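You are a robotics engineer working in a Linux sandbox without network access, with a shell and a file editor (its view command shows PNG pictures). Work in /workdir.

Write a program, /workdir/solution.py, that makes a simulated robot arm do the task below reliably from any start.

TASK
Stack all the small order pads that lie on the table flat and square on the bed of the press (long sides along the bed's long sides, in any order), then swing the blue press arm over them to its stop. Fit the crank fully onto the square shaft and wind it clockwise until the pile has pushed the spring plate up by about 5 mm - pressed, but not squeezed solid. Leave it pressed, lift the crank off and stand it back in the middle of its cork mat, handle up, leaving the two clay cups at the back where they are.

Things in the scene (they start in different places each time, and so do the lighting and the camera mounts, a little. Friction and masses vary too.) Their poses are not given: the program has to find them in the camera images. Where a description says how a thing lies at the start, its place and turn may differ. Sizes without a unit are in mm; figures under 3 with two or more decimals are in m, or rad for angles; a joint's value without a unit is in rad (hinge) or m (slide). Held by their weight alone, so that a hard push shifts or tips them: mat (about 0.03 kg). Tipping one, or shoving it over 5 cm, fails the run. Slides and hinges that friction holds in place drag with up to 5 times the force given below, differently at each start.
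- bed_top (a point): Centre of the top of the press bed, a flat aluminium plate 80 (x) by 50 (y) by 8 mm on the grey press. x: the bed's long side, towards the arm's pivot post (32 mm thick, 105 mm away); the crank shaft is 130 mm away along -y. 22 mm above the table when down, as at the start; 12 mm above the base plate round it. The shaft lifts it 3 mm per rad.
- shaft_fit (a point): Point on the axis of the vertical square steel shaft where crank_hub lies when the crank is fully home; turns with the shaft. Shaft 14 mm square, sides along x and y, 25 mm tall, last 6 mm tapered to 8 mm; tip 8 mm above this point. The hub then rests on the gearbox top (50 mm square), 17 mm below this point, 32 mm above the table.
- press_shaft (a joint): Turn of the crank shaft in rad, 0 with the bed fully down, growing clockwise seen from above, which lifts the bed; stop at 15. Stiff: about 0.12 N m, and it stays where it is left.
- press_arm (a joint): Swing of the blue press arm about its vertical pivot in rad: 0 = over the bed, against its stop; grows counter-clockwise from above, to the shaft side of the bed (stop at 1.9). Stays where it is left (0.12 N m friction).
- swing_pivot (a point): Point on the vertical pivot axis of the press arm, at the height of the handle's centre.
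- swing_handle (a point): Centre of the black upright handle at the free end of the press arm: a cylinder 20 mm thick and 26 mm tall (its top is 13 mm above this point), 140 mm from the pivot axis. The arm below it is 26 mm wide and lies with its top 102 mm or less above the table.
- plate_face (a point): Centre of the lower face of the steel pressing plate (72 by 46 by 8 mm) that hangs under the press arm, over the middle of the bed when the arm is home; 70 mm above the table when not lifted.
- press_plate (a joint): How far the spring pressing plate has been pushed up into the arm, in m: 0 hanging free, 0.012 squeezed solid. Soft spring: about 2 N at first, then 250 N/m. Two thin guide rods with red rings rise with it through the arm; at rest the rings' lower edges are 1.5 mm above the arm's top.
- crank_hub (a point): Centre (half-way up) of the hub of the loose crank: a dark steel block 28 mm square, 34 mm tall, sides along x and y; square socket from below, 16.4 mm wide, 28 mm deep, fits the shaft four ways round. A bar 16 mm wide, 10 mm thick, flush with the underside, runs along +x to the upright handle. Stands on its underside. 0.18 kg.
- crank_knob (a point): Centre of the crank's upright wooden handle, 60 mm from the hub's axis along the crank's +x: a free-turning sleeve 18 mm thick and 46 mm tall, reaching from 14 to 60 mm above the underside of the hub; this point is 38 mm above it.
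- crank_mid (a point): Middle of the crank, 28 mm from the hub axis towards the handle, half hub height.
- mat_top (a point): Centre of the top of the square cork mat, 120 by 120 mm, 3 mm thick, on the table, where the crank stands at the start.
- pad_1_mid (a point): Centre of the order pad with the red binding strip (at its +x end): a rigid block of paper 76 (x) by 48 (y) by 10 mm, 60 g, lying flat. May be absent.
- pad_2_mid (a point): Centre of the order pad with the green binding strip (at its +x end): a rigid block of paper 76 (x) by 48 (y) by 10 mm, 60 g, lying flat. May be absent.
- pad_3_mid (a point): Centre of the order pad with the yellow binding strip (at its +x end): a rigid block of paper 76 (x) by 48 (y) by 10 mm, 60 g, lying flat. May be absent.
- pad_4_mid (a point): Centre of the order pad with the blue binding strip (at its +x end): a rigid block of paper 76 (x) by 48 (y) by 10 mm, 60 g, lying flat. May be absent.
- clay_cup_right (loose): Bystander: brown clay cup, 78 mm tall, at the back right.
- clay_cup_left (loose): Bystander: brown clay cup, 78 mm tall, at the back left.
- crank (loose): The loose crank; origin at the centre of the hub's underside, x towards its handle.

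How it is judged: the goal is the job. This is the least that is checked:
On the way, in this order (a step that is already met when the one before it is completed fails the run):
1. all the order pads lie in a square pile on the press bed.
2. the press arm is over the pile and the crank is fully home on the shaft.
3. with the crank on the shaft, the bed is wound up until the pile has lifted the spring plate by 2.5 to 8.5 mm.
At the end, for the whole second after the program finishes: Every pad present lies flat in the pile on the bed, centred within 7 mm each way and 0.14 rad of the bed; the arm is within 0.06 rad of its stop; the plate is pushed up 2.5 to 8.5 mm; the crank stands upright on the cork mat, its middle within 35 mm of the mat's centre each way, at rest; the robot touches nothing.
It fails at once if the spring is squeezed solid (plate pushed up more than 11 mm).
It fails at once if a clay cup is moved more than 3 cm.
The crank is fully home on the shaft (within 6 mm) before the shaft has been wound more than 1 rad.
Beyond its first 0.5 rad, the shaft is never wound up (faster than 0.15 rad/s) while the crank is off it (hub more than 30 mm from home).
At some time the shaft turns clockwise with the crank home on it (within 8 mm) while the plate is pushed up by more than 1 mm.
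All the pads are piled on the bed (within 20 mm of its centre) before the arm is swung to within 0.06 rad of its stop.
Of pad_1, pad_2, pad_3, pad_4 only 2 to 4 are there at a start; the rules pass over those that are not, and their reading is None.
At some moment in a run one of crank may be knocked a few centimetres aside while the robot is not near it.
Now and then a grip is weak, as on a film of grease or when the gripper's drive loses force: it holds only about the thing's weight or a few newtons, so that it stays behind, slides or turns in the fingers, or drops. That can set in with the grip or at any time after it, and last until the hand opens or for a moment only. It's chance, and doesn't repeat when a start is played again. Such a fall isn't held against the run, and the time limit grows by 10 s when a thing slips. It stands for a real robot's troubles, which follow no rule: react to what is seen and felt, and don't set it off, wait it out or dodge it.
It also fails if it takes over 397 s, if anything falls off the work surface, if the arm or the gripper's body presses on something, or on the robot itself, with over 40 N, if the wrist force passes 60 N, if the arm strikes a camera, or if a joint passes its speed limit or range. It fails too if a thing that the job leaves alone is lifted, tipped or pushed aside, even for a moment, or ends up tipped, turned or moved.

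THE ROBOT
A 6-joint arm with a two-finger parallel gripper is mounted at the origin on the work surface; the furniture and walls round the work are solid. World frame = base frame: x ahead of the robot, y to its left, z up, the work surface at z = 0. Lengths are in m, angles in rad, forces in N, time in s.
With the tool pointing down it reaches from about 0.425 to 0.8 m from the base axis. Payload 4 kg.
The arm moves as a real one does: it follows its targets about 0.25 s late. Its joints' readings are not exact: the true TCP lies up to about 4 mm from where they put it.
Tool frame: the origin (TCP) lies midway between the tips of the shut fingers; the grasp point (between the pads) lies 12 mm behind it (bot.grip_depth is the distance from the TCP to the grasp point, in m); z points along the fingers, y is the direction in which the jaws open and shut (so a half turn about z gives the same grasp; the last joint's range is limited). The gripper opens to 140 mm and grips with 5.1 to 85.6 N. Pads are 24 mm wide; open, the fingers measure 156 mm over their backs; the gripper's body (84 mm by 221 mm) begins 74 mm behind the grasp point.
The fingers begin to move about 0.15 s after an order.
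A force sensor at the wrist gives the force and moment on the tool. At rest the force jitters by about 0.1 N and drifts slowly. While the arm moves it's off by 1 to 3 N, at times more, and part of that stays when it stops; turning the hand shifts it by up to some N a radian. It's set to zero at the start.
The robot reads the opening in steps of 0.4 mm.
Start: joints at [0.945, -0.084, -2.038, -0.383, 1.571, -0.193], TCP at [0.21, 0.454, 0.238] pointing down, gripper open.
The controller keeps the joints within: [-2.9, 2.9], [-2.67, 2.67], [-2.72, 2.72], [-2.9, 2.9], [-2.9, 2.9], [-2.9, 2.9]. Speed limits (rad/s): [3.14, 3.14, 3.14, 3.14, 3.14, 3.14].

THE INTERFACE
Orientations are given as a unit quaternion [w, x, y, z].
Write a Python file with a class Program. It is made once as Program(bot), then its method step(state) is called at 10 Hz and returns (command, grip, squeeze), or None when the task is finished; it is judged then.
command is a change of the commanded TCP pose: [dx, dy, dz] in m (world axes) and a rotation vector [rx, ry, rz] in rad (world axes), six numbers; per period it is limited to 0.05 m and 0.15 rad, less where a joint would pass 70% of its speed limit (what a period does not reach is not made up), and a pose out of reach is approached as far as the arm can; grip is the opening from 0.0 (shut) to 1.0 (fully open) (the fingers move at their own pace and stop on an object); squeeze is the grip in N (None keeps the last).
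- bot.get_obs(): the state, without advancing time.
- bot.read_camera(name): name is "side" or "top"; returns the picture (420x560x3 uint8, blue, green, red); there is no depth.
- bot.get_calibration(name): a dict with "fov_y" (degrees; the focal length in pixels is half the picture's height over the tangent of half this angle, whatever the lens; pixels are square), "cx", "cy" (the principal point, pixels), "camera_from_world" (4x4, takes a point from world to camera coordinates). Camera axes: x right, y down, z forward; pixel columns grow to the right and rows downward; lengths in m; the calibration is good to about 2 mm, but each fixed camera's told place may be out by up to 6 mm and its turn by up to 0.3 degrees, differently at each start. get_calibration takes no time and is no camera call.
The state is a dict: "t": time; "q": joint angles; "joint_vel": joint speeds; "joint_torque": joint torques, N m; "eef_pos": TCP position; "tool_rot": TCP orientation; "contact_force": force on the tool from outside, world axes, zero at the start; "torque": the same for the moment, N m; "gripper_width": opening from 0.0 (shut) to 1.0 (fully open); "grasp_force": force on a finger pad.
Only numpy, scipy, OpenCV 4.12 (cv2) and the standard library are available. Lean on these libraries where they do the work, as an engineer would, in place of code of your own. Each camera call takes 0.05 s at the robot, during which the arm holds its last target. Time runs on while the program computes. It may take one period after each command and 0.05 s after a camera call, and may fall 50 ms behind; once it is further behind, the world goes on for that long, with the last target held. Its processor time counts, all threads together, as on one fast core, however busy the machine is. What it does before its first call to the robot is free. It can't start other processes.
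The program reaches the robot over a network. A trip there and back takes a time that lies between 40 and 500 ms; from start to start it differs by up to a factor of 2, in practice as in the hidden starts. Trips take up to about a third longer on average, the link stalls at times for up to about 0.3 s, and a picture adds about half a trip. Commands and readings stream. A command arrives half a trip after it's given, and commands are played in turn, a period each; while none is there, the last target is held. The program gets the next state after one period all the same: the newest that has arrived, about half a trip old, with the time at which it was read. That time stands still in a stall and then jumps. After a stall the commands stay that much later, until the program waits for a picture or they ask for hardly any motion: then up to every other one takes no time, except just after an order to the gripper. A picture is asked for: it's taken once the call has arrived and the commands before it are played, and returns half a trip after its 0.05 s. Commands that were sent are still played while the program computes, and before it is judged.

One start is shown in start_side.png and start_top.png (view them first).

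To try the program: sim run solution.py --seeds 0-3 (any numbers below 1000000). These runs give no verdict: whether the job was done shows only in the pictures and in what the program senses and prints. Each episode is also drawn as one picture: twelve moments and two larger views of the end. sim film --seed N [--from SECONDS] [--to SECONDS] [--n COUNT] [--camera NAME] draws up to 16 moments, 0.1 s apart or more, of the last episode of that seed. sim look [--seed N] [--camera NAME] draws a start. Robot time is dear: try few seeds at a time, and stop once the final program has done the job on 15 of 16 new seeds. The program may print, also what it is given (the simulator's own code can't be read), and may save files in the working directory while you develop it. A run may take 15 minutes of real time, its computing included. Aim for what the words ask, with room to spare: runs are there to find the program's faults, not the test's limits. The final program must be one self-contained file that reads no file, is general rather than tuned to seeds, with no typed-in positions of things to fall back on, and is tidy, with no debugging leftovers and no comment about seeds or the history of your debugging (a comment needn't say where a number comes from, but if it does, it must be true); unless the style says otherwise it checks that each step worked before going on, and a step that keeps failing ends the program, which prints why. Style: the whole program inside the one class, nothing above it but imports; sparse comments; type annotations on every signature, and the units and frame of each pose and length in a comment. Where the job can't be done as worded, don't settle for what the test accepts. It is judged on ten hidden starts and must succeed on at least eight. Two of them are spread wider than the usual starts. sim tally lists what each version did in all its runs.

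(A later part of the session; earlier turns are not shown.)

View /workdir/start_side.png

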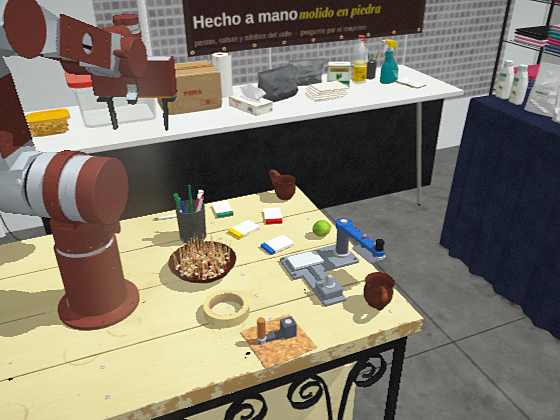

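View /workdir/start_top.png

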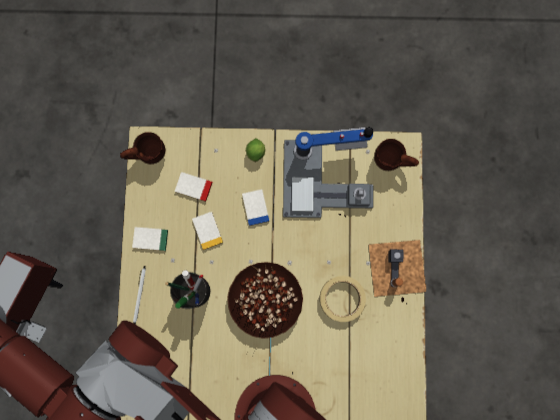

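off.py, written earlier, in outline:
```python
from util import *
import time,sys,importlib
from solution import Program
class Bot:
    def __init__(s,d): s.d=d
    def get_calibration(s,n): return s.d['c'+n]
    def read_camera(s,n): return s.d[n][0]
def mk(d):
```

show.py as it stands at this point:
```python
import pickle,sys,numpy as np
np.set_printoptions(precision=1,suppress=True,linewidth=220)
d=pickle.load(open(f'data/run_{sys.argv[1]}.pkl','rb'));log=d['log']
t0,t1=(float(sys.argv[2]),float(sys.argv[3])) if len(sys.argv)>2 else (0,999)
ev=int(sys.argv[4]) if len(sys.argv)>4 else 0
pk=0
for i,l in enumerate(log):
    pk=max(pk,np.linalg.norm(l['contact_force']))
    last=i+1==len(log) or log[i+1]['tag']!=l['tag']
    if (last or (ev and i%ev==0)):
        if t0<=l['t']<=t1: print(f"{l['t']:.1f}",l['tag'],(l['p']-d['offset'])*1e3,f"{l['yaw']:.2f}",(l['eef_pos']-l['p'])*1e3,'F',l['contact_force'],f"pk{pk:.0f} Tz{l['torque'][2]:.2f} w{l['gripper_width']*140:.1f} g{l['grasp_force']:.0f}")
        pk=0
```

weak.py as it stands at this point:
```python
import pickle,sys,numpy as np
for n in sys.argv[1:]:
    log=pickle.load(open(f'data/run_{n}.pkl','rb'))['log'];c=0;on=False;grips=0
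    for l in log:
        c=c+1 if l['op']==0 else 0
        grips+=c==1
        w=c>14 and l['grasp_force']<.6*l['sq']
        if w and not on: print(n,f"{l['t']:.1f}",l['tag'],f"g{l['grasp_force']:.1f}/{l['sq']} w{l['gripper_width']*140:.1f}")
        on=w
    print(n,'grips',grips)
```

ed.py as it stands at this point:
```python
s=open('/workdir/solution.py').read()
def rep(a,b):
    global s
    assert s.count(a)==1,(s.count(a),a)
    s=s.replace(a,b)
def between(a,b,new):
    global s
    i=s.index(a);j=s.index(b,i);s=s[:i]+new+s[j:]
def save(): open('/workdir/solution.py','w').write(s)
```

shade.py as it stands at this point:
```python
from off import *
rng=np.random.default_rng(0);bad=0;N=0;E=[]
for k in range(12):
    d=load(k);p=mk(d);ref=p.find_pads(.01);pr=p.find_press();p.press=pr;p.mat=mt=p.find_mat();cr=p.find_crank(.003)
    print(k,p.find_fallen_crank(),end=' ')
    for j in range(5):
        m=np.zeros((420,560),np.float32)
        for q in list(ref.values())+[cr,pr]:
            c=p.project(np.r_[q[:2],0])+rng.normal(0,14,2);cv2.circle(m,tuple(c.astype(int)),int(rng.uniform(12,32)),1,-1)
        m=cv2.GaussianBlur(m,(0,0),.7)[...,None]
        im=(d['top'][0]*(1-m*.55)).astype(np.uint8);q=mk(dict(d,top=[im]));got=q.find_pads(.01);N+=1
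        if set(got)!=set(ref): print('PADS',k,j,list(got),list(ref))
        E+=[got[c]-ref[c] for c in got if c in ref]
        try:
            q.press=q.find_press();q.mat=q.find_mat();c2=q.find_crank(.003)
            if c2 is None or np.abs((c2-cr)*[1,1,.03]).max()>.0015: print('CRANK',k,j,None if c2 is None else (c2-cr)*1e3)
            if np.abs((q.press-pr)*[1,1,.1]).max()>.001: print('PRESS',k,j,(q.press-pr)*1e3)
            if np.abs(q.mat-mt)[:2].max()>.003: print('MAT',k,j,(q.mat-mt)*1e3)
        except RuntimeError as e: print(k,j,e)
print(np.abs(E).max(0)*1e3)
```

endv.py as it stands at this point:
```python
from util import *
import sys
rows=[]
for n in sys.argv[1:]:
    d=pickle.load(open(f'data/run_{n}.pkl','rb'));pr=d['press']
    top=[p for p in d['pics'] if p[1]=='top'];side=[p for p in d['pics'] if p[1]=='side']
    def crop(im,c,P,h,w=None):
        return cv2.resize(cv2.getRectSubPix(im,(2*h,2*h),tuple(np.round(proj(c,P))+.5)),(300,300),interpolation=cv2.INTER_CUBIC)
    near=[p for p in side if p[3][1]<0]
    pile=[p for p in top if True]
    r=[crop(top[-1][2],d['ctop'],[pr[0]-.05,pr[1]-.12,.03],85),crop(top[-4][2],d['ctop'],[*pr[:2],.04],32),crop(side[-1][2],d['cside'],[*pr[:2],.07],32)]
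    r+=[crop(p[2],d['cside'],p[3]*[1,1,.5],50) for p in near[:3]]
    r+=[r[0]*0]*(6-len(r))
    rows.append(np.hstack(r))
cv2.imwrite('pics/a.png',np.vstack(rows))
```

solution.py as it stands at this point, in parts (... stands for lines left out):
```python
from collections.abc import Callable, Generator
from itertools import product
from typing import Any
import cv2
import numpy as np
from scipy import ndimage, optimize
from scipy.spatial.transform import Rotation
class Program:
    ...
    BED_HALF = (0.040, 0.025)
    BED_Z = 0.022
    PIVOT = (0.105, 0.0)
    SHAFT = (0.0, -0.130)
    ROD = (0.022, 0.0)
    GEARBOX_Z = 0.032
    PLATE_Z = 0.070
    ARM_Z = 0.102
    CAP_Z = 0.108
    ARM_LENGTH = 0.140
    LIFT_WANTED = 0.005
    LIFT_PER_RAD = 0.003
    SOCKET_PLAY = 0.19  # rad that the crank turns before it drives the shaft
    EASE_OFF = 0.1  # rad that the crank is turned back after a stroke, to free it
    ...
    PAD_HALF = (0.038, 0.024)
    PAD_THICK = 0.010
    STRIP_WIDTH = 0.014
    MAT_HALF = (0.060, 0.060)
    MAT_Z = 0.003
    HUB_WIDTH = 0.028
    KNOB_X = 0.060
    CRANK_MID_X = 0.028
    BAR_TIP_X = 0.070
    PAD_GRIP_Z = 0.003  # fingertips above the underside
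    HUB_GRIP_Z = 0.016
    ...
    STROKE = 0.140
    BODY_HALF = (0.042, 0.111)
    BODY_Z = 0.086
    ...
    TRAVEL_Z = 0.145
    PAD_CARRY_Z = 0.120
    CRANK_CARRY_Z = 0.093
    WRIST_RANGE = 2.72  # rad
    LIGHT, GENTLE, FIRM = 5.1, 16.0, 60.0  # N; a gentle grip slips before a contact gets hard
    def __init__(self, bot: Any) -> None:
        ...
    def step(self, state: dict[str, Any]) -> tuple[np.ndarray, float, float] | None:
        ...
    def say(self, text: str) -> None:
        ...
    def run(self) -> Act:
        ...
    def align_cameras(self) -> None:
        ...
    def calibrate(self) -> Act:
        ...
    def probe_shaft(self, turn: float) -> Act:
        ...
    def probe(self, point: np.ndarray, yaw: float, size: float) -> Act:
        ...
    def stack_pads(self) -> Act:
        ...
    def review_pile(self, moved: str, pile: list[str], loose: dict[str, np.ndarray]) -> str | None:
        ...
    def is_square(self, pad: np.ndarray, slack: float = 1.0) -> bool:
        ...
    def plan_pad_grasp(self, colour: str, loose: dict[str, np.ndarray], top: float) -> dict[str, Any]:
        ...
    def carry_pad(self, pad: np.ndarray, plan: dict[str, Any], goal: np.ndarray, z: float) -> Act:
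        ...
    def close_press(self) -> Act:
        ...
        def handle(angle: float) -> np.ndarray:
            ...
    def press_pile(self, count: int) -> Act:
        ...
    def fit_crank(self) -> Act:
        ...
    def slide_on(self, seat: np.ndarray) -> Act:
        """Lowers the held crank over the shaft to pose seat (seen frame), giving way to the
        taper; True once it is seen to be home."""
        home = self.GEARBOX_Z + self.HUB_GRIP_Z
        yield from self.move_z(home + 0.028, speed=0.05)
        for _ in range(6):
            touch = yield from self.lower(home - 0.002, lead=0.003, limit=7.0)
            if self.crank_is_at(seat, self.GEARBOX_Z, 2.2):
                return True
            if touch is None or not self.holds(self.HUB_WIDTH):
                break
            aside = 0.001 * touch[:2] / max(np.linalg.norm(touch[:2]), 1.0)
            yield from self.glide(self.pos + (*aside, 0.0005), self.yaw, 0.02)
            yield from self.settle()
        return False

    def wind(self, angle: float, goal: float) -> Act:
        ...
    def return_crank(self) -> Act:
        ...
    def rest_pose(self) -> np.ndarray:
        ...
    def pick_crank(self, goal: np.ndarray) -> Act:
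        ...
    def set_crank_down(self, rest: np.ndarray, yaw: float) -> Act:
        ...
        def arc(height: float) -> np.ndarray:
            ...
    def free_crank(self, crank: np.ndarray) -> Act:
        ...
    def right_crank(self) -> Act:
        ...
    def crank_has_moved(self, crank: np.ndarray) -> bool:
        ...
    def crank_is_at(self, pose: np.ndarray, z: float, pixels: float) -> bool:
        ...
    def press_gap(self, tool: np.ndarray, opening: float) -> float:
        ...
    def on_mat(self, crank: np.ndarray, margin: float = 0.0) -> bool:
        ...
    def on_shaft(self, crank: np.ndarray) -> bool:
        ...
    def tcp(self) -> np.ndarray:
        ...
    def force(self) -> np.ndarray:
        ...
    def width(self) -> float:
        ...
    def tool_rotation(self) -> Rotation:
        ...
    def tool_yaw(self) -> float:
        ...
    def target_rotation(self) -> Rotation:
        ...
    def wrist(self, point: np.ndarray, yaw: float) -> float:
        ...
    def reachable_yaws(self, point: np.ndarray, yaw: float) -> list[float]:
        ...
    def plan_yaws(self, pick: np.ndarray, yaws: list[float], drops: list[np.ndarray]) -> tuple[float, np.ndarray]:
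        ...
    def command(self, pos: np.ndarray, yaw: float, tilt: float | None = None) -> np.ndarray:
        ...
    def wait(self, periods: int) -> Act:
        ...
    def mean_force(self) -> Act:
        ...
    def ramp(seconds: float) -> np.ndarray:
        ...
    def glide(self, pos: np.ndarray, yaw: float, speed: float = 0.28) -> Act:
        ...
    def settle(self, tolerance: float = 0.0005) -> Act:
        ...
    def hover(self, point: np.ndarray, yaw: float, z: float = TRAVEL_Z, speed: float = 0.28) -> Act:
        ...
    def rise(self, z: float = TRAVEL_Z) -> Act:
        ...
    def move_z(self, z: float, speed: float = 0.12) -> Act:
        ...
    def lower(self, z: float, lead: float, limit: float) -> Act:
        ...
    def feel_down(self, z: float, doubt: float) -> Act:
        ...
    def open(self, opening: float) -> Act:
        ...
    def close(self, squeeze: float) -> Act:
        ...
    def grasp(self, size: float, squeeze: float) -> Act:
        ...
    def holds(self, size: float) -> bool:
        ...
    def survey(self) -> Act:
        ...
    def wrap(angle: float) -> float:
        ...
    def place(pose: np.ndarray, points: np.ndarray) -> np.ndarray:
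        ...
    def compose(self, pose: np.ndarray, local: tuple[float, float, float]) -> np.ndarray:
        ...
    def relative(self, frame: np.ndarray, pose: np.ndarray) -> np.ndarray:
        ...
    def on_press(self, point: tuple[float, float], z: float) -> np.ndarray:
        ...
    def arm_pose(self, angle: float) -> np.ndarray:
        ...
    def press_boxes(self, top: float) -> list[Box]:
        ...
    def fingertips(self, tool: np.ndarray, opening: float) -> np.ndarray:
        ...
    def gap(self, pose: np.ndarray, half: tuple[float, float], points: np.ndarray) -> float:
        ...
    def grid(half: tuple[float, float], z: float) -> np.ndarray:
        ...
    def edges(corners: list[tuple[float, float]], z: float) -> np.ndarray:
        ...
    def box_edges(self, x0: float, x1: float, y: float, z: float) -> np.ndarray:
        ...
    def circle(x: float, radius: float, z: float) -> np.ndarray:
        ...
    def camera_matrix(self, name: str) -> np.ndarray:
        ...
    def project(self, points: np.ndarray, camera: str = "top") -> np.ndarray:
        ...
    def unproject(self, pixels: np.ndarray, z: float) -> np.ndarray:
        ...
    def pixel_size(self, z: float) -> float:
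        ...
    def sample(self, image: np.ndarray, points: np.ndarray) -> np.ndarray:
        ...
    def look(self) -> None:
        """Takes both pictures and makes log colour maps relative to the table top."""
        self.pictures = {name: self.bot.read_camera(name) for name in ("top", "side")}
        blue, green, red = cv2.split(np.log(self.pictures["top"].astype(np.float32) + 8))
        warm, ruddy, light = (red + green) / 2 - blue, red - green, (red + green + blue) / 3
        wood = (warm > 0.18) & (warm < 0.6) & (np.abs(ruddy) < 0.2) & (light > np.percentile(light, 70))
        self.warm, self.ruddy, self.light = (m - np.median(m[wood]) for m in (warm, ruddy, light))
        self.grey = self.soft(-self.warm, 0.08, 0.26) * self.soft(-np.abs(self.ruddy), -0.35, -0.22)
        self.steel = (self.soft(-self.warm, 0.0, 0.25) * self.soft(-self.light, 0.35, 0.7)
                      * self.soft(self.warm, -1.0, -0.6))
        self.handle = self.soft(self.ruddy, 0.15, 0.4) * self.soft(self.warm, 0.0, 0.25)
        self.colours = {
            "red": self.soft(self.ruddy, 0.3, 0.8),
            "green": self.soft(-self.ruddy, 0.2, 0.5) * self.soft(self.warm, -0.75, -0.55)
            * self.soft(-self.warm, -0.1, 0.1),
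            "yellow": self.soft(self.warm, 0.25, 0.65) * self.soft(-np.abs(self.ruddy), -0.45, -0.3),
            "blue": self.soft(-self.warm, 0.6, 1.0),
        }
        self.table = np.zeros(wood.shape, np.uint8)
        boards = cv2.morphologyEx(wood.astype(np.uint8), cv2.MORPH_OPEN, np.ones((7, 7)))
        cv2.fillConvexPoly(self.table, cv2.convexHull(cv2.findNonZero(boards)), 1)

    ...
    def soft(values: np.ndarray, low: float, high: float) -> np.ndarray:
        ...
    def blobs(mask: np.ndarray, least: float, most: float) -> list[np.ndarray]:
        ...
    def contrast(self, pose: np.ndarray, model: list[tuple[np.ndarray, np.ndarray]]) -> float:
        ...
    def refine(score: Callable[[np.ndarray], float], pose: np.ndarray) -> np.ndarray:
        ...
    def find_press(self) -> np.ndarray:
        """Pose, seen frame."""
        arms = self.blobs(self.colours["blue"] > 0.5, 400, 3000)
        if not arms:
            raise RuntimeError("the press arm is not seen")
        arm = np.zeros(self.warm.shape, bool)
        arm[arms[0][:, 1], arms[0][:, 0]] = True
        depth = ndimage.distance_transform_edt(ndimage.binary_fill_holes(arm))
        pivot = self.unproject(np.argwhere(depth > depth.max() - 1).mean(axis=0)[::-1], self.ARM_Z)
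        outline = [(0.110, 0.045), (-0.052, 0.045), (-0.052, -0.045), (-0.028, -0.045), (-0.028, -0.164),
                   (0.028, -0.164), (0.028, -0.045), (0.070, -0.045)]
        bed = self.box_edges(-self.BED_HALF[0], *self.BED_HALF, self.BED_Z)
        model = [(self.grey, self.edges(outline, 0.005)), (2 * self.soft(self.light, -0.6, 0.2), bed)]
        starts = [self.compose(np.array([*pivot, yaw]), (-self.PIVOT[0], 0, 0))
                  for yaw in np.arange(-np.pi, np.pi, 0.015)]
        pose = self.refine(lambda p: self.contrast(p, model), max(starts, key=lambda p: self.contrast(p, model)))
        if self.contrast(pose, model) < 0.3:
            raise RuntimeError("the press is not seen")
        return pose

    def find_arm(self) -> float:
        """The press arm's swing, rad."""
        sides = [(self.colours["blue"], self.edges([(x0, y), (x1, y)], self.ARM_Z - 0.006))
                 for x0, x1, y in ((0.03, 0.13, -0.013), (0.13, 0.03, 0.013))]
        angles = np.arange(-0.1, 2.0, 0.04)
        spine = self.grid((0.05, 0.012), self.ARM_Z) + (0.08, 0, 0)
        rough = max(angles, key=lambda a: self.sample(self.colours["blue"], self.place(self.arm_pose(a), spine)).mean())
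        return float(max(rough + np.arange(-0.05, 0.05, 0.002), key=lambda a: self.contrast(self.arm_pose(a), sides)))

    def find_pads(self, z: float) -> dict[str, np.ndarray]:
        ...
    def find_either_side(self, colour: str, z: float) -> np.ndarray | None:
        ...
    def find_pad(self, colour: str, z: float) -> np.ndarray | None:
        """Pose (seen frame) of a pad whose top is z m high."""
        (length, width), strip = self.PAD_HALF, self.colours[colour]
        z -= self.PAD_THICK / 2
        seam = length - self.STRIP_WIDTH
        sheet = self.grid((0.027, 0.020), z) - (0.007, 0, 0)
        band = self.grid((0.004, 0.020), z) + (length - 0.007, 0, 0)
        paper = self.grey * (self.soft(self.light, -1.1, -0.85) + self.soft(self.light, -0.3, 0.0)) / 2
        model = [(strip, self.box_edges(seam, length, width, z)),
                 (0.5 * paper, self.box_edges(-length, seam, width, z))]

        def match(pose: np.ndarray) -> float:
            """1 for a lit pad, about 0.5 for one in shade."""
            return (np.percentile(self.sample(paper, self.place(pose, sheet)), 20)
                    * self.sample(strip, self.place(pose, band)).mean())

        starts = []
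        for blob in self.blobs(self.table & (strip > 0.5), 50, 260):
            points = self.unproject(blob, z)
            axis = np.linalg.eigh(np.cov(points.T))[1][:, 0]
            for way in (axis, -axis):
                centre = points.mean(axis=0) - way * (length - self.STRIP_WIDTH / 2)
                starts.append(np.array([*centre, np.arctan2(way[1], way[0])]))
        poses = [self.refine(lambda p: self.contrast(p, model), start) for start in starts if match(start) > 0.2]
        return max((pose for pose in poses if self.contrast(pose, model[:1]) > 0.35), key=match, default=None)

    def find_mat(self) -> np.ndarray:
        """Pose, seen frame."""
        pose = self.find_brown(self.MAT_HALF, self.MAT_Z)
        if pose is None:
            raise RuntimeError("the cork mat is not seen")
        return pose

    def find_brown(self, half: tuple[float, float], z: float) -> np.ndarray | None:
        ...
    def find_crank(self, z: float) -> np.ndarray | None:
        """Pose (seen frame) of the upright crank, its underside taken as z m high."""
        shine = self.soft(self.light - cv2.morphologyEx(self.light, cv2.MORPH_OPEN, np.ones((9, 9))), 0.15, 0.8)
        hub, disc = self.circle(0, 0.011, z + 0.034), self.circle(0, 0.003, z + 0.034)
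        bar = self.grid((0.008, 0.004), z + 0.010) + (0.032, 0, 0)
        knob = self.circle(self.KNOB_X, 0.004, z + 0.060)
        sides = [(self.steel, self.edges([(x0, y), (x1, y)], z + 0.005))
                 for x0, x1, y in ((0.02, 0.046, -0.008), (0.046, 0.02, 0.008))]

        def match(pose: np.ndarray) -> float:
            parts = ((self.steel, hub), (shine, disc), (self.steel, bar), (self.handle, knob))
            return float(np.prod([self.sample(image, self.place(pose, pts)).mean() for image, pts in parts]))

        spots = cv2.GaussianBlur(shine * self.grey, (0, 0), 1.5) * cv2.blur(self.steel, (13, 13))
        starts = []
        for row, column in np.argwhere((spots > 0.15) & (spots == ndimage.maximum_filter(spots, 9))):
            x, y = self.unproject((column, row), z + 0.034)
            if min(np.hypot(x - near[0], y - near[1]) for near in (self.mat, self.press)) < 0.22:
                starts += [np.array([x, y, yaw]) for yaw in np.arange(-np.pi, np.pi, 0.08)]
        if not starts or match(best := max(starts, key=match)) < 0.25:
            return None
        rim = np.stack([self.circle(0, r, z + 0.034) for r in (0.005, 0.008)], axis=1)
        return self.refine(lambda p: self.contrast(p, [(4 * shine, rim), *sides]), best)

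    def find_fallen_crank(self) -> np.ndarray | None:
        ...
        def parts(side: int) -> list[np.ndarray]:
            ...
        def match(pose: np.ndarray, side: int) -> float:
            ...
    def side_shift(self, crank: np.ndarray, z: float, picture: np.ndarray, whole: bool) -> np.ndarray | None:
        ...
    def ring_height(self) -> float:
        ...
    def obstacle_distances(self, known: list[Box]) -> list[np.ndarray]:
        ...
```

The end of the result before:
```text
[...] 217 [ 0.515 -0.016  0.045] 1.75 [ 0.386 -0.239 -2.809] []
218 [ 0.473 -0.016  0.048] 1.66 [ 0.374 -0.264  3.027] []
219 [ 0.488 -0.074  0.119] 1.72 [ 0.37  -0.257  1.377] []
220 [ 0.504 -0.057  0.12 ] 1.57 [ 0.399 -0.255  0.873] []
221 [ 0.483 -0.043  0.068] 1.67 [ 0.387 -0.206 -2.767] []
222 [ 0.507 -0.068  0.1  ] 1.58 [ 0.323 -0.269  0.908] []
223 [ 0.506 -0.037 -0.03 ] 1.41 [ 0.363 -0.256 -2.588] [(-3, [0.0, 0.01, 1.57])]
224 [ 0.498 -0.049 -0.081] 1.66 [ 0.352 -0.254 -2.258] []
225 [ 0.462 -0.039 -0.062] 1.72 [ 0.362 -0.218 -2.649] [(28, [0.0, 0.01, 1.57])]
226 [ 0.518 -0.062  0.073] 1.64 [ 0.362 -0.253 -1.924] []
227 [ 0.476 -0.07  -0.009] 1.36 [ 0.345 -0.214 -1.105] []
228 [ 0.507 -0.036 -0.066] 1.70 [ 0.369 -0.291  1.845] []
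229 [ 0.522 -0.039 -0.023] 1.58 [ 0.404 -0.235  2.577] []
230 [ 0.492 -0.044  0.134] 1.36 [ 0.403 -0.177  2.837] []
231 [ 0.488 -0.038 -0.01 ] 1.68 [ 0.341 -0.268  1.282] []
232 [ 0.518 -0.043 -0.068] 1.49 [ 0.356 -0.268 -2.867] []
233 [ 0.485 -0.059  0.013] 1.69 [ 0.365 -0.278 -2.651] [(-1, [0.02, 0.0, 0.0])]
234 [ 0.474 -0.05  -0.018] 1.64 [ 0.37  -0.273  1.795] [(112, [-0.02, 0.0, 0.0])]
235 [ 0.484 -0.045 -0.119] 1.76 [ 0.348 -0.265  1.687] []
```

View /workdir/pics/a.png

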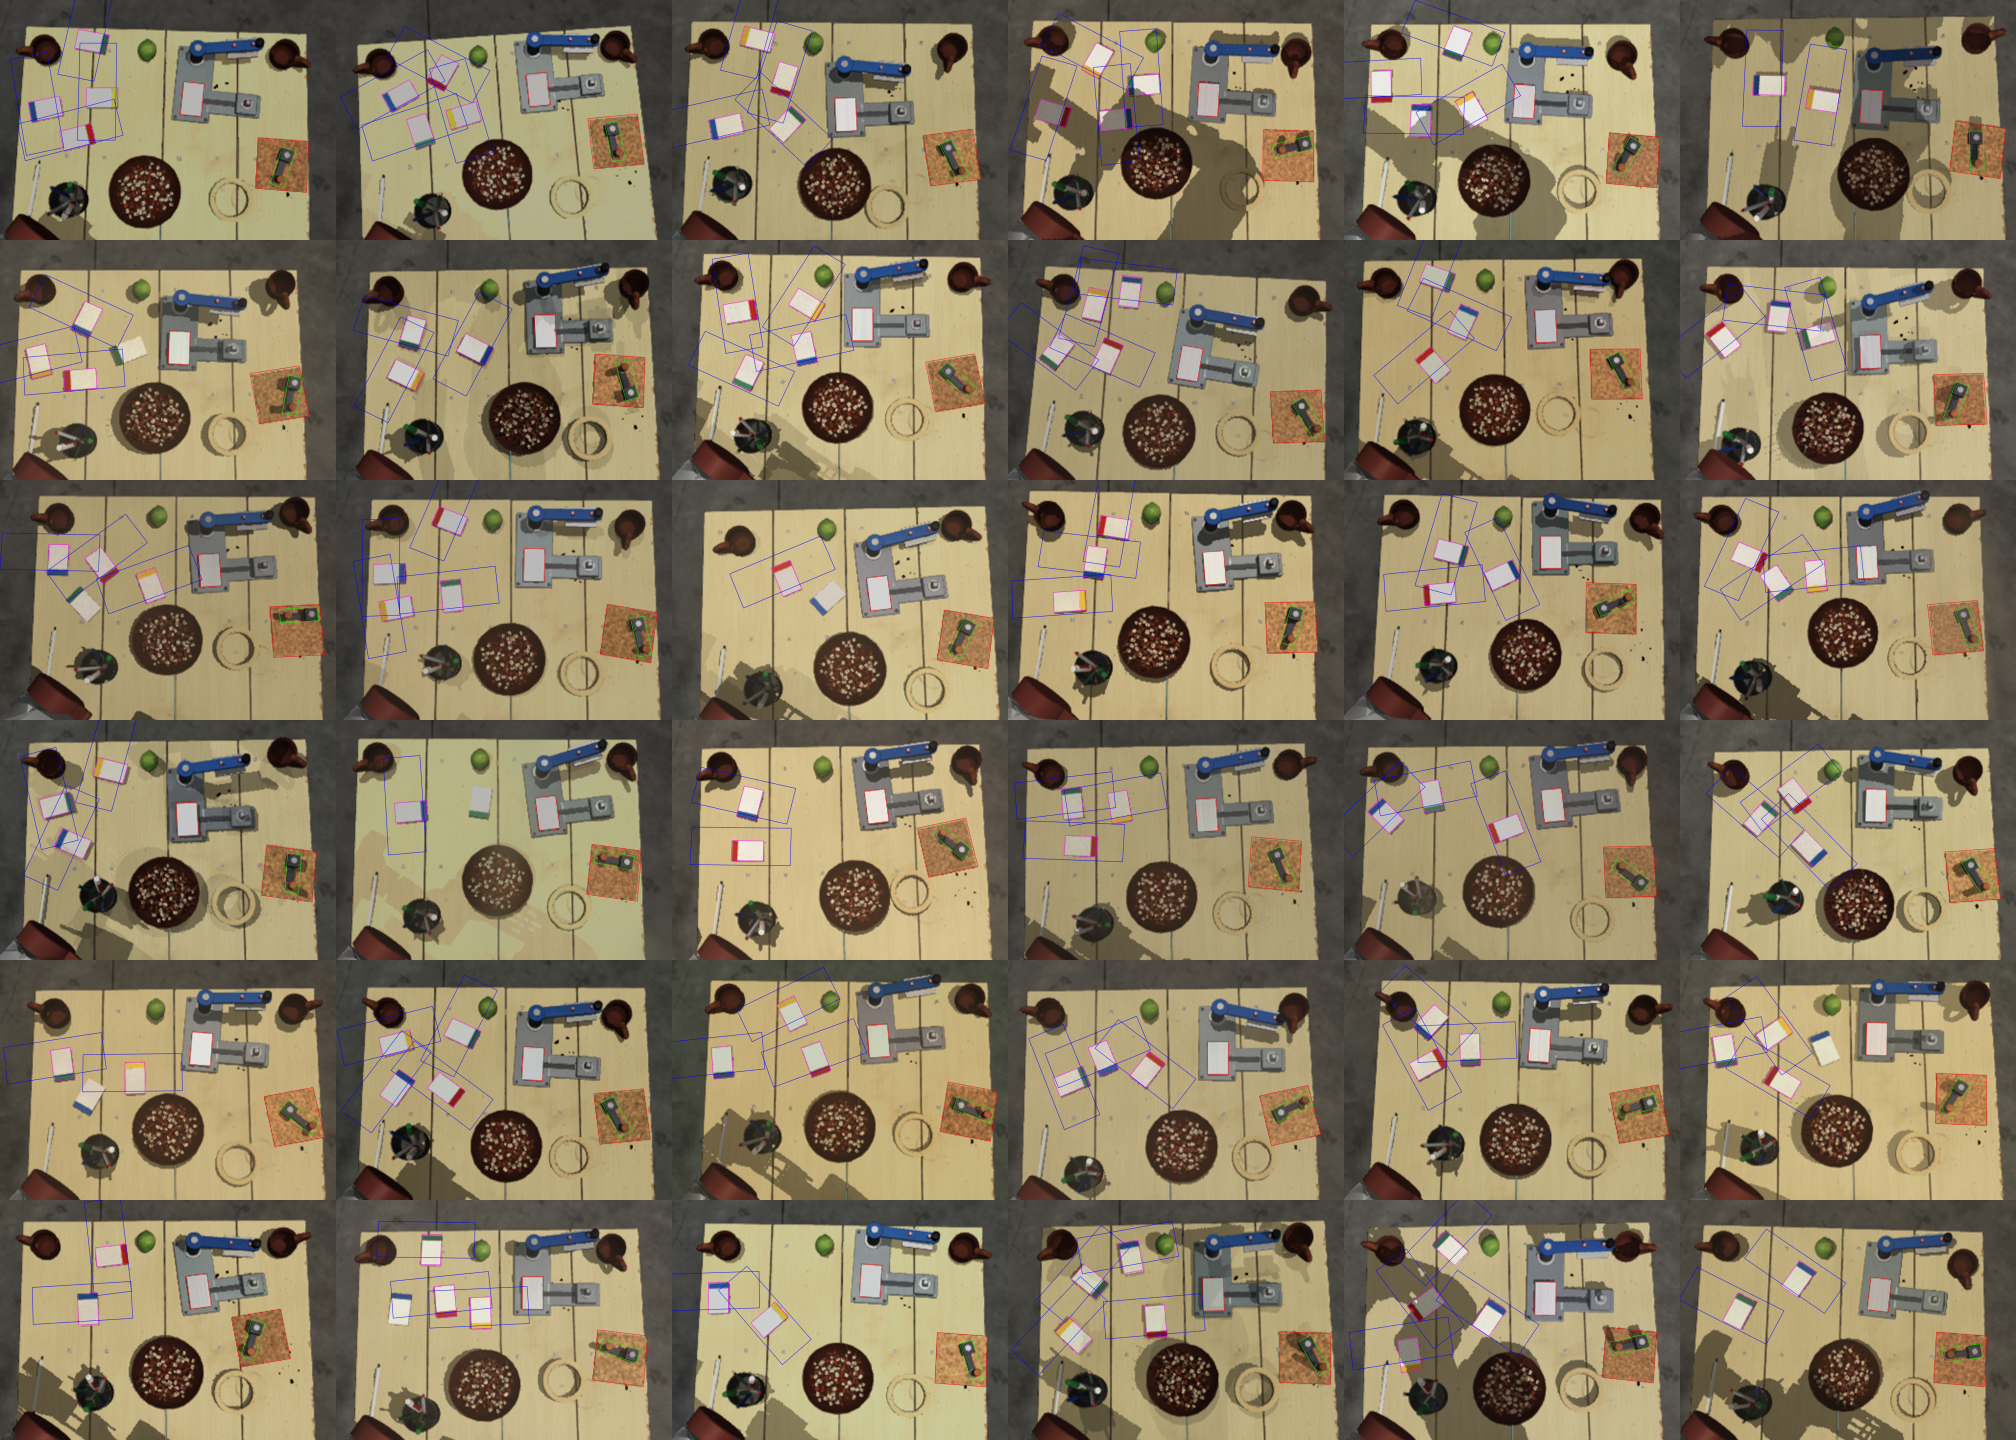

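```bash
cd /workdir; for s in $(seq 236 299); do f=$(sim look --seed $s --camera top | sed 's/picture: //'); mv $f looks/$s.png; done; python3 - <<'E'
from off import *
d=load(0);a=[];b=[]
for s in (206,212,214,219,224,229,231,234):
    im=cv2.imread(f'looks/{s}.png');p=mk(dict(d,top=[im],side=[im]))
    a.append(cv2.resize(im[140:300,120:300],None,fx=2.6,fy=2.6,interpolation=cv2.INTER_CUBIC))
    for c in('green','blue'):
        for bl in p.blobs(p.table&(p.colours[c]>.3),30,400): print(s,c,len(bl),bl.mean(0).round(),[round(float(np.median(m[bl[:,1],bl[:,0]])),2) for m in(p.warm,p.ruddy,p.light,p.colours[c])])
d=pickle.load(open('data/run_0040.pkl','rb'));P=d['pics']
for i in(0,-2):
    im=P[i][2];b.append(cv2.resize(im[190:350,300:480],None,fx=2.6,fy=2.6,interpolation=cv2.INTER_CUBIC))
p=mk(dict(d,top=[im],side=[im]))
b+=[cv2.resize(cv2.cvtColor((m*255).astype(np.uint8),cv2.COLOR_GRAY2BGR)[190:350,300:480],None,fx=2.6,fy=2.6) for m in(p.steel,p.handle)]
cv2.imwrite('pics/a.png',np.vstack([np.hstack(a[:4]),np.hstack(a[4:]),np.hstack(b)]))
E
python3 show.py 6836 38 42 2;python3 show.py 6836 113 196 | grep -e "lower " -e "wind " -e "lower/wait" -e wind/open; python3 weak.py 6836 5265 0040
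```

View /workdir/pics/a.png

```text
206 green 99 [222. 230.] [-0.2, -0.38, -0.66, 0.61]
206 blue 100 [184. 204.] [-0.85, -0.37, -0.57, 0.63]
212 green 97 [178. 229.] [-0.26, -0.45, -0.69, 0.83]
212 green 36 [213. 296.] [-0.02, -0.61, -0.88, 0.55]
212 blue 99 [160. 206.] [-0.95, -0.49, -0.69, 0.88]
214 blue 102 [252. 241.] [-0.85, -0.37, -0.52, 0.63]
219 green 95 [248. 208.] [-0.18, -0.36, -0.54, 0.54]
219 blue 101 [191. 204.] [-0.89, -0.37, -0.62, 0.73]
224 green 111 [167. 232.] [-0.2, -0.44, -0.64, 0.79]
224 blue 100 [186. 264.] [-0.88, -0.38, -0.56, 0.71]
229 green 113 [148. 217.] [-0.28, -0.55, -0.75, 1.0]
229 green 89 [169. 315.] [-0.05, -0.71, -1.2, 0.73]
229 green 58 [173. 298.] [-0.22, -0.47, -1.33, 0.91]
229 blue 85 [245. 189.] [-0.94, -0.43, -0.67, 0.84]
231 green 92 [200. 149.] [-0.21, -0.42, -0.72, 0.74]
231 green 51 [187. 348.] [-0.0, -0.46, -1.16, 0.44]
231 green 36 [175. 336.] [-0.14, -0.33, -1.23, 0.44]
231 blue 86 [167. 210.] [-0.84, -0.31, -0.64, 0.6]
234 green 117 [183. 325.] [-0.1, -0.68, -1.7, 0.93]
234 green 111 [201. 152.] [-0.3, -0.62, -0.75, 1.0]
234 green 69 [175. 313.] [-0.26, -0.5, -1.73, 1.0]
234 green 40 [275. 364.] [-0.45, -0.37, -0.32, 0.58]
234 blue 103 [258. 222.] [-1.18, -0.62, -0.72, 1.0]
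38.0 stack_pads/carry_pad/move_z/glide [461.6 156.4   5.8] -0.26 [  0.8   0.2 119. ] F [-0.4 -0.8  0.8] pk1 Tz0.03 w66.2 g0
38.1 stack_pads/carry_pad/move_z/glide [461.6 156.4   3. ] -0.26 [  1.1   0.2 110. ] F [ 0.3 -0.9  0. ] pk1 Tz0.03 w66.2 g0
38.2 stack_pads/carry_pad/move_z/settle [461.6 156.4   3. ] -0.26 [ 1.3  0.2 98.8] F [-0.4 -0.8 -0.3] pk1 Tz0.02 w66.2 g0
38.4 stack_pads/carry_pad/move_z/settle [461.6 156.4   3. ] -0.26 [ 1.6  0.2 58.7] F [ 0.3 -1.3 -0.3] pk1 Tz0.01 w66.2 g0
38.6 stack_pads/carry_pad/move_z/settle [461.6 156.4   3. ] -0.26 [ 1.2  0.1 27.8] F [ 0.5 -1.7 -0.6] pk2 Tz0.03 w66.2 g0
38.8 stack_pads/carry_pad/move_z/settle [461.6 156.4   3. ] -0.26 [-0.1 -0.   6.6] F [ 0.2 -0.8 -0.5] pk2 Tz0.02 w66.2 g0
39.0 stack_pads/carry_pad/move_z/settle [461.6 156.4   3. ] -0.26 [0.3 0.  1.7] F [ 0.  -0.7 -0.2] pk1 Tz0.02 w66.2 g0
39.2 stack_pads/carry_pad/move_z/settle [461.6 156.4   3. ] -0.26 [0.4 0.1 0.8] F [ 0.1 -0.9 -0.1] pk1 Tz0.00 w66.2 g0
39.3 stack_pads/carry_pad/move_z/settle [461.6 156.4   3. ] -0.26 [0.4 0.1 0.5] F [-0.2 -0.9  0. ] pk1 Tz0.02 w66.2 g0
39.4 stack_pads/carry_pad/grasp/grasp/close [461.6 156.4   3. ] -0.26 [0.3 0.1 0.4] F [ 0.  -1.  -0.1] pk1 Tz0.02 w66.2 g0
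39.6 stack_pads/carry_pad/grasp/grasp/close [461.6 156.4   3. ] -0.26 [0.3 0.  0.2] F [ 0.  -1.1 -0.1] pk1 Tz0.03 w66.2 g0
39.8 stack_pads/carry_pad/grasp/grasp/close [461.6 156.4   3. ] -0.26 [0.2 0.  0.1] F [ 0.1 -1.  -0. ] pk1 Tz0.02 w66.2 g0
40.0 stack_pads/carry_pad/grasp/grasp/close [461.6 156.4   3. ] -0.26 [0.2 0.  0.1] F [ 0.1 -1.1  0. ] pk1 Tz0.03 w66.2 g0
40.1 stack_pads/carry_pad/grasp/grasp/close [461.6 156.4   3. ] -0.26 [0.2 0.  0.1] F [ 0.1 -1.  -0.1] pk1 Tz0.02 w62.5 g0
40.2 stack_pads/carry_pad/grasp/grasp/close/wait [461.6 156.4   3. ] -0.26 [ 0.1 -0.   0.1] F [ 0.1 -1.1 -0.1] pk1 Tz0.02 w47.6 g16
40.3 stack_pads/carry_pad/grasp/grasp/close/wait [461.6 156.4   3. ] -0.26 [ 0.1 -0.   0.1] F [ 0.2 -1.   0.3] pk1 Tz0.01 w47.6 g16
40.4 stack_pads/carry_pad/grasp/grasp/open [461.6 156.4   3. ] -0.26 [ 0.1 -0.   0.1] F [ 0.2 -1.   0.2] pk1 Tz0.02 w47.6 g5
40.6 stack_pads/carry_pad/grasp/grasp/open [461.6 156.4   3. ] -0.26 [ 0.1 -0.   0.1] F [ 0.3 -1.   0.3] pk1 Tz0.02 w47.6 g5
40.8 stack_pads/carry_pad/grasp/grasp/open [461.6 156.4   3. ] -0.26 [ 0.1 -0.   0.1] F [ 0.3 -1.   0.1] pk1 Tz0.03 w47.6 g5
41.0 stack_pads/carry_pad/grasp/grasp/open [461.6 156.4   3. ] -0.26 [ 0.1 -0.   0.1] F [ 0.3 -1.   0.2] pk1 Tz0.03 w47.6 g5
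41.2 stack_pads/carry_pad/grasp/grasp/open [461.6 156.4   3. ] -0.26 [-0.1 -0.  -0.1] F [ 0. -1.  0.] pk1 Tz0.02 w60.6 g0
41.4 stack_pads/survey/rise/glide [461.6 156.4  25.2] -0.26 [ -0.1  -0.1 -22.3] F [ 0.1 -1.  -0. ] pk1 Tz0.02 w65.8 g0
41.6 stack_pads/survey/rise/glide [461.6 156.4  74. ] -0.26 [ -0.1  -0.  -71.1] F [ 0.1 -1.   0. ] pk1 Tz0.03 w66.2 g0
41.8 stack_pads/survey/rise/glide [461.6 156.4 122.8] -0.26 [  -0.1   -0.1 -119.9] F [ 0.1 -1.  -0.1] pk1 Tz0.02 w66.2 g0
131.8 press_pile/fit_crank/pick_crank/feel_down/lower [ 335.  -313.9   19. ] -0.46 [ 0.  -0.   0.5] F [-0.  -1.3  0.1] pk1 Tz0.02 w52.0 g0
151.9 press_pile/fit_crank/slide_on/lower [ 481.9 -174.4   49.6] 1.47 [ 1.  -0.6  0. ] F [-1.8  1.4  7.9] pk8 Tz-0.04 w27.9 g16
152.6 press_pile/fit_crank/slide_on/lower/wait [ 481.9 -174.4   49.6] 1.47 [ 1.2 -0.7 -0.3] F [-9.3  5.2 18.3] pk34 Tz-0.05 w27.9 g16
164.2 press_pile/wind [ 481.9 -174.4   48. ] -3.16 [0.  0.1 0. ] F [-0.5  0.   0.2] pk9 Tz0.11 w27.5 g60
165.4 press_pile/wind/open [ 481.9 -174.4   48. ] -3.16 [-0.  -0.2  0. ] F [-0.8 -0.6  0. ] pk1 Tz-0.03 w51.3 g0
176.3 press_pile/wind [ 481.9 -174.4   48. ] -3.16 [-0.1  0.   0. ] F [-7.   2.6  8. ] pk11 Tz0.15 w27.5 g60
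177.5 press_pile/wind/open [ 481.9 -174.4   48. ] -3.16 [0.1 0.1 0.1] F [-0.4 -0.4 -0. ] pk11 Tz-0.03 w51.3 g0
188.4 press_pile/wind [ 481.9 -174.4   48. ] -3.16 [ 0.1  0.1 -0. ] F [ 1.7 -1.3 -1.1] pk7 Tz0.14 w27.5 g60
189.6 press_pile/wind/open [ 481.9 -174.4   48. ] -3.16 [-0.2 -0.1 -0.1] F [-0.5 -0.   0. ] pk2 Tz-0.01 w48.0 g0
6836 157.4 press_pile/wind g12.1/60.0 w27.9
6836 grips 12
5265 grips 11
0040 grips 7
```

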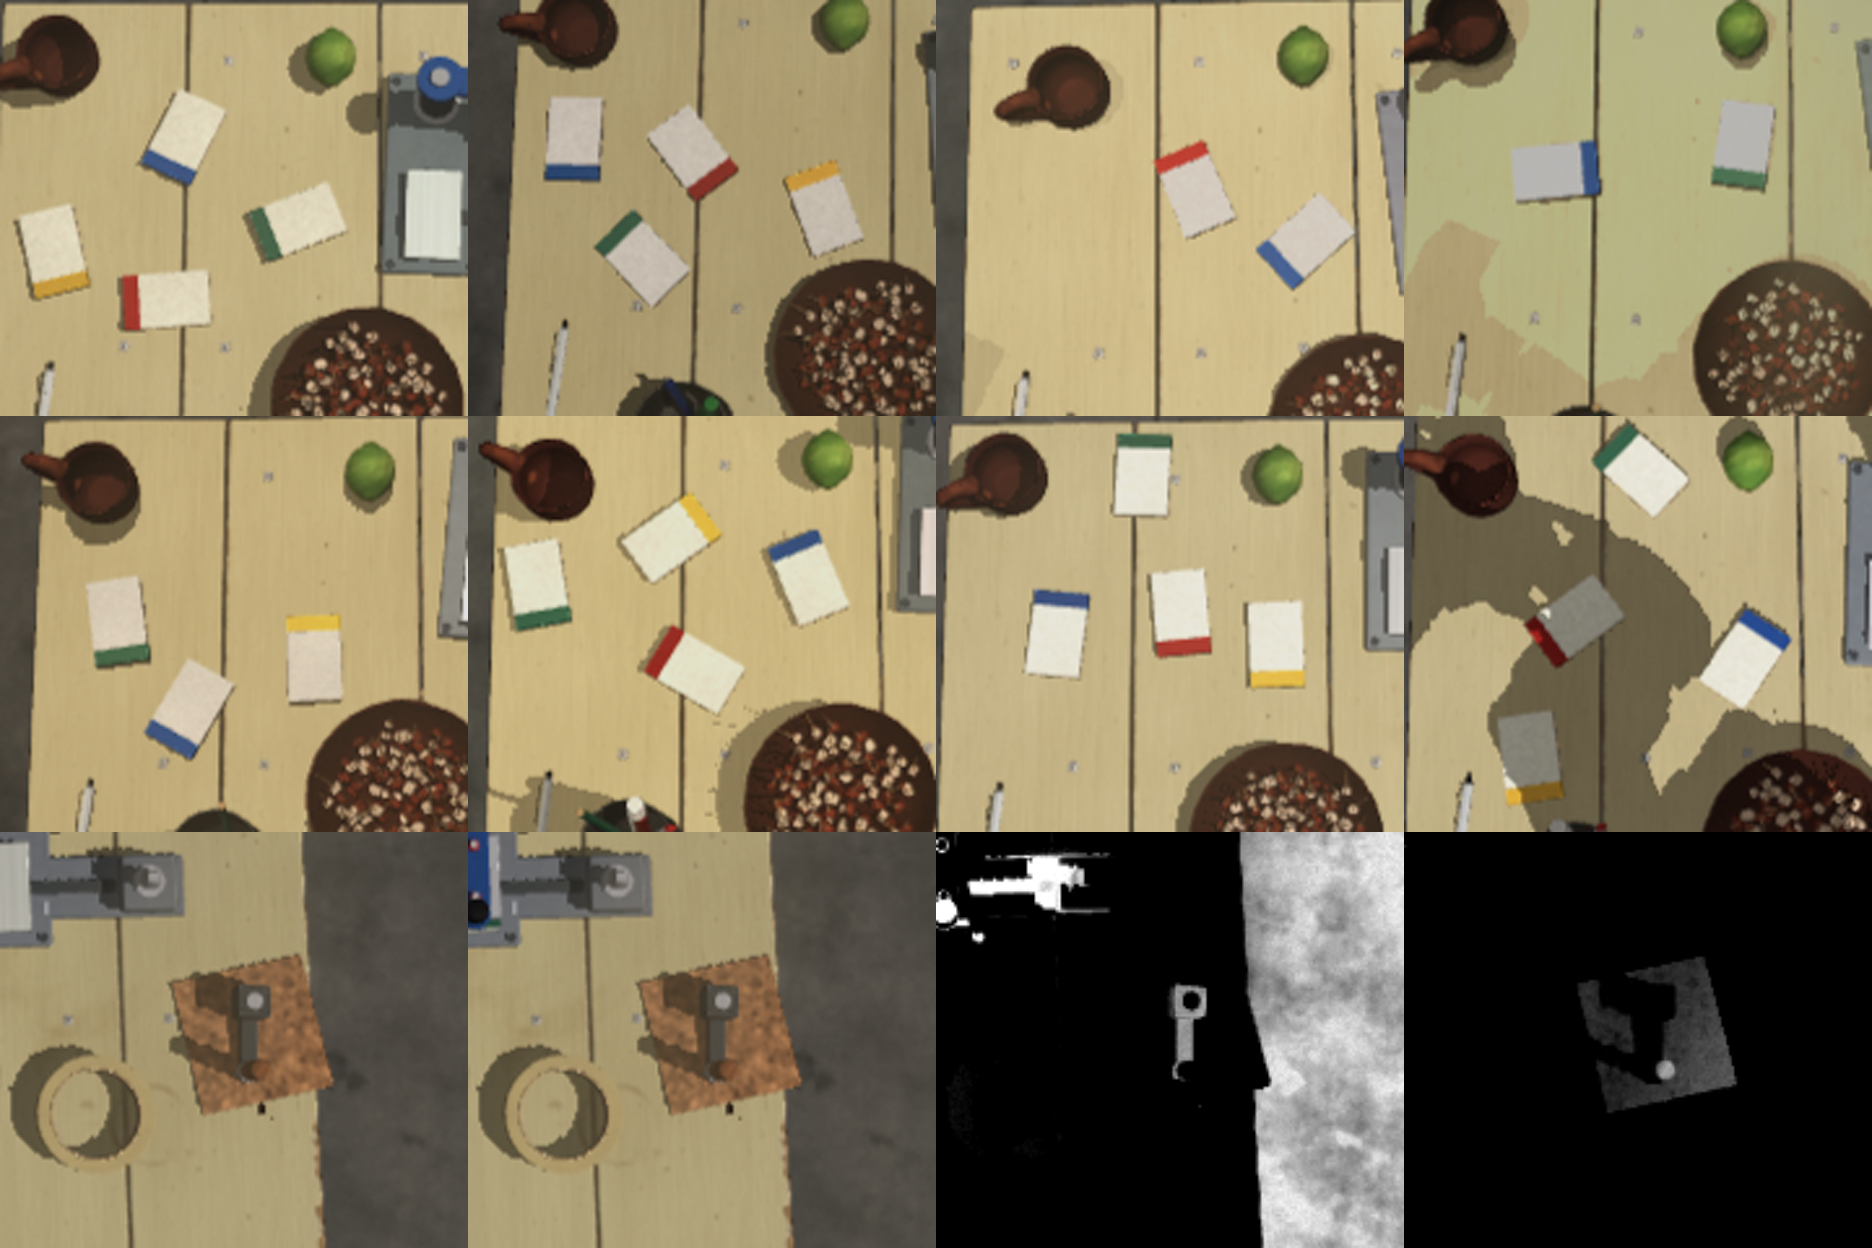

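```bash
cd /workdir; python3 - <<'E'
from ed import *
between("        self.grey = self.soft","        self.table = np.zeros",'''        self.grey = self.soft(-self.warm, 0.05, 0.2) * self.soft(-np.abs(self.ruddy), -0.35, -0.22)
        self.steel = (self.soft(-self.warm, 0.0, 0.2) * self.soft(-self.light, 0.3, 0.55)
                      * self.soft(self.warm, -0.9, -0.6))
        self.handle = self.soft(self.ruddy, 0.12, 0.33) * self.soft(self.warm, 0.0, 0.2)
        self.blue = self.soft(-self.warm, 0.55, 0.85)
        self.colours = {  # about 1 on a binding strip, down to half that in haze
            "red": self.ruddy / 1.35,
            "green": -(self.ruddy + 0.08) / 0.5 * self.soft(-np.abs(self.warm + 0.22), -0.45, -0.3),
            "yellow": self.warm / 0.75 * self.soft(-np.abs(self.ruddy), -0.45, -0.3),
            "blue": -(self.warm + 0.3) / 0.85,
        }
''')
import ed
ed.s=ed.s.replace('self.colours["blue"]','self.blue')
between("        (length, width), strip =","    def find_mat",'''        (length, width), strength = self.PAD_HALF, self.colours[colour]
        z -= self.PAD_THICK / 2
        seam = length - self.STRIP_WIDTH
        sheet = self.grid((0.027, 0.020), z) - (0.007, 0, 0)
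        band_edges, sheet_edges = self.box_edges(seam, length, width, z), self.box_edges(-length, seam, width, z)
        paper = self.grey * (self.soft(self.light, -1.25, -1.0) + self.soft(self.light, -0.3, 0.0)) / 2

        def match(pose: np.ndarray) -> float:
            """1 for a lit sheet, about 0.5 for one in shade."""
            return float(np.percentile(self.sample(paper, self.place(pose, sheet)), 20))

        found = []
        for blob in [b for level in (0.3, 0.55) for b in self.blobs(self.table & (strength > level), 50, 260)]:
            points = self.unproject(blob, z)
            axis = np.linalg.eigh(np.cov(points.T))[1][:, 0]
            start = max((np.r_[points.mean(axis=0) - way * (length + seam) / 2, np.arctan2(way[1], way[0])]
                         for way in (axis, -axis)), key=match)
            if match(start) < 0.25:
                continue
            core = np.percentile(strength[blob[:, 1], blob[:, 0]], 70)
            model = [(self.soft(strength, 0.15 * core, 0.85 * core), band_edges), (0.5 * paper, sheet_edges)]
            pose = self.refine(lambda p: self.contrast(p, model), start)
            if (fit := self.contrast(pose, model[:1])) > 0.4:
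                found.append((fit * match(pose), pose))
        return max(found, key=lambda item: item[0])[1] if found else None

''')
rep("match(best := max(starts, key=match)) < 0.25:","match(best := max(starts, key=match)) < 0.15:")
rep("np.ones((9, 9))), 0.15, 0.8)","np.ones((9, 9))), 0.1, 0.65)")
rep("self.lower(home - 0.002, lead=0.003","self.lower(home - 0.002, lead=0.002")
save()
E
cat > ev.py <<'E'
from off import *
from multiprocessing import Pool
import solution
src=open('solution.py').read().replace("            if (fit := self","            self.dbg.append((colour,round(match(pose),2),round(self.contrast(pose,model[:1]),2),pose[:2].round(2).tolist()))\n            if (fit := self").replace("        if not starts or match(best := max(starts, key=match)) < 0.15:","        self.cm=max([match(q) for q in starts],default=0)\n        if not starts or match(best := max(starts, key=match)) < 0.15:")
ns={};exec(src,ns);d=load(0)
def mk2(im):
    p=ns['Program'](Bot(dict(d,top=[im],side=[im])));p.wrist_bias=-.194;p.dbg=[];p.look();return p
def one(s):
    cv2.setNumThreads(1);out=[]
    im=cv2.imread(f'looks/{s}.png');p=mk2(im)
    p.press=p.find_press();p.mat=p.find_mat();a=p.find_arm();pads=p.find_pads(.01);cr=p.find_crank(.003)
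    m=cv2.morphologyEx(p.table&(p.warm<-.12)&(p.light>-1.1)&(np.abs(p.ruddy)<.25),cv2.MORPH_OPEN,np.ones((13,13)))
    n=sum(1 for b in p.blobs(m,300,900) if b[:,0].mean()<275 and b[:,1].mean()<290)
    if n!=len(pads) or cr is None: out.append(f'{s} COUNT {n} {list(pads)} {cr}')
    for q in p.dbg:
        real=q[0] in pads and np.hypot(*(pads[q[0]][:2]-q[3]))<.012
        if (real and (q[1]<.4 or q[2]<.5)) or (not real and q[2]>.25): out.append(f'{s} {real} {q}')
    if p.cm<.35: out.append(f'{s} crank {p.cm:.2f}')
    if p.find_fallen_crank() is not None: out.append(f'{s} fallen FP')
    plans={c:p.plan_pad_grasp(c,pads,.022) for c in pads}
    if max(v['cost'] for v in plans.values())>.01: out.append(f"{s} cost {[round(v['cost']*1e3) for v in plans.values()]}")
    hz=(im*.9+np.array([14,20,26])).clip(0,255).astype(np.uint8);q=mk2(hz)
    try:
        q.press=q.find_press();q.mat=q.find_mat();g=q.find_pads(.01);c2=q.find_crank(.003)
        if set(g)!=set(pads): out.append(f'{s} haze pads {list(g)} {list(pads)} {q.dbg}')
        if c2 is None or np.abs((c2-cr)*[1,1,.03]).max()>.0015: out.append(f'{s} haze crank {q.cm:.2f} {c2} {cr}')
        if np.abs((q.press-p.press)*[1,1,.1]).max()>.001 or abs(q.find_arm()-a)>.015 or np.abs(q.mat-p.mat)[:2].max()>.003: out.append(f'{s} haze press/mat {(q.press-p.press)*1e3} {(q.mat-p.mat)*1e3}')
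    except RuntimeError as e: out.append(f'{s} haze {e}')
    return out
with Pool(4) as P:
    for o in P.map(one,range(200,300)):
        for l in o: print(l)
E
python3 ev.py; python3 shade.py
```

```text
0 None 1 None 2 None CRANK 2 1 [ 1.674 -0.421 16.876]
CRANK 2 2 [ 1.674 -0.421 16.442]
CRANK 2 3 [  2.185  -1.735 -10.515]
3 None CRANK 3 1 [ 2.044  0.541 -4.185]
4 None CRANK 4 0 [   3.234   -1.774 -100.852]
5 None 6 None 7 None 8 None CRANK 8 1 [ -1.564   0.628 -40.842]
CRANK 8 4 [  -3.405   -0.035 -111.196]
9 None CRANK 9 0 [-3.781  7.522 71.702]
10 None CRANK 10 1 [   -0.129    -0.046 -6285.087]
CRANK 10 3 [   -0.093     0.006 -6282.637]
11 None CRANK 11 4 [ 1.972  0.149 11.263]
[ 0.399  0.462 11.468]
multiprocessing.pool.RemoteTraceback: 
"""
Traceback (most recent call last):
  File "/workdir/ev.py", line 11, in one
    p.press=p.find_press();p.mat=p.find_mat();a=p.find_arm();pads=p.find_pads(.01);cr=p.find_crank(.003)
            ~~~~~~~~~~~~^^
  File "<string>", line 906, in find_press
RuntimeError: the press arm is not seen
"""

The above exception was the direct cause of the following exception:

Traceback (most recent call last):
  File "/workdir/ev.py", line 31, in <module>
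    for o in P.map(one,range(200,300)):
             ~~~~~^^^^^^^^^^^^^^^^^^^^
RuntimeError: the press arm is not seen
```

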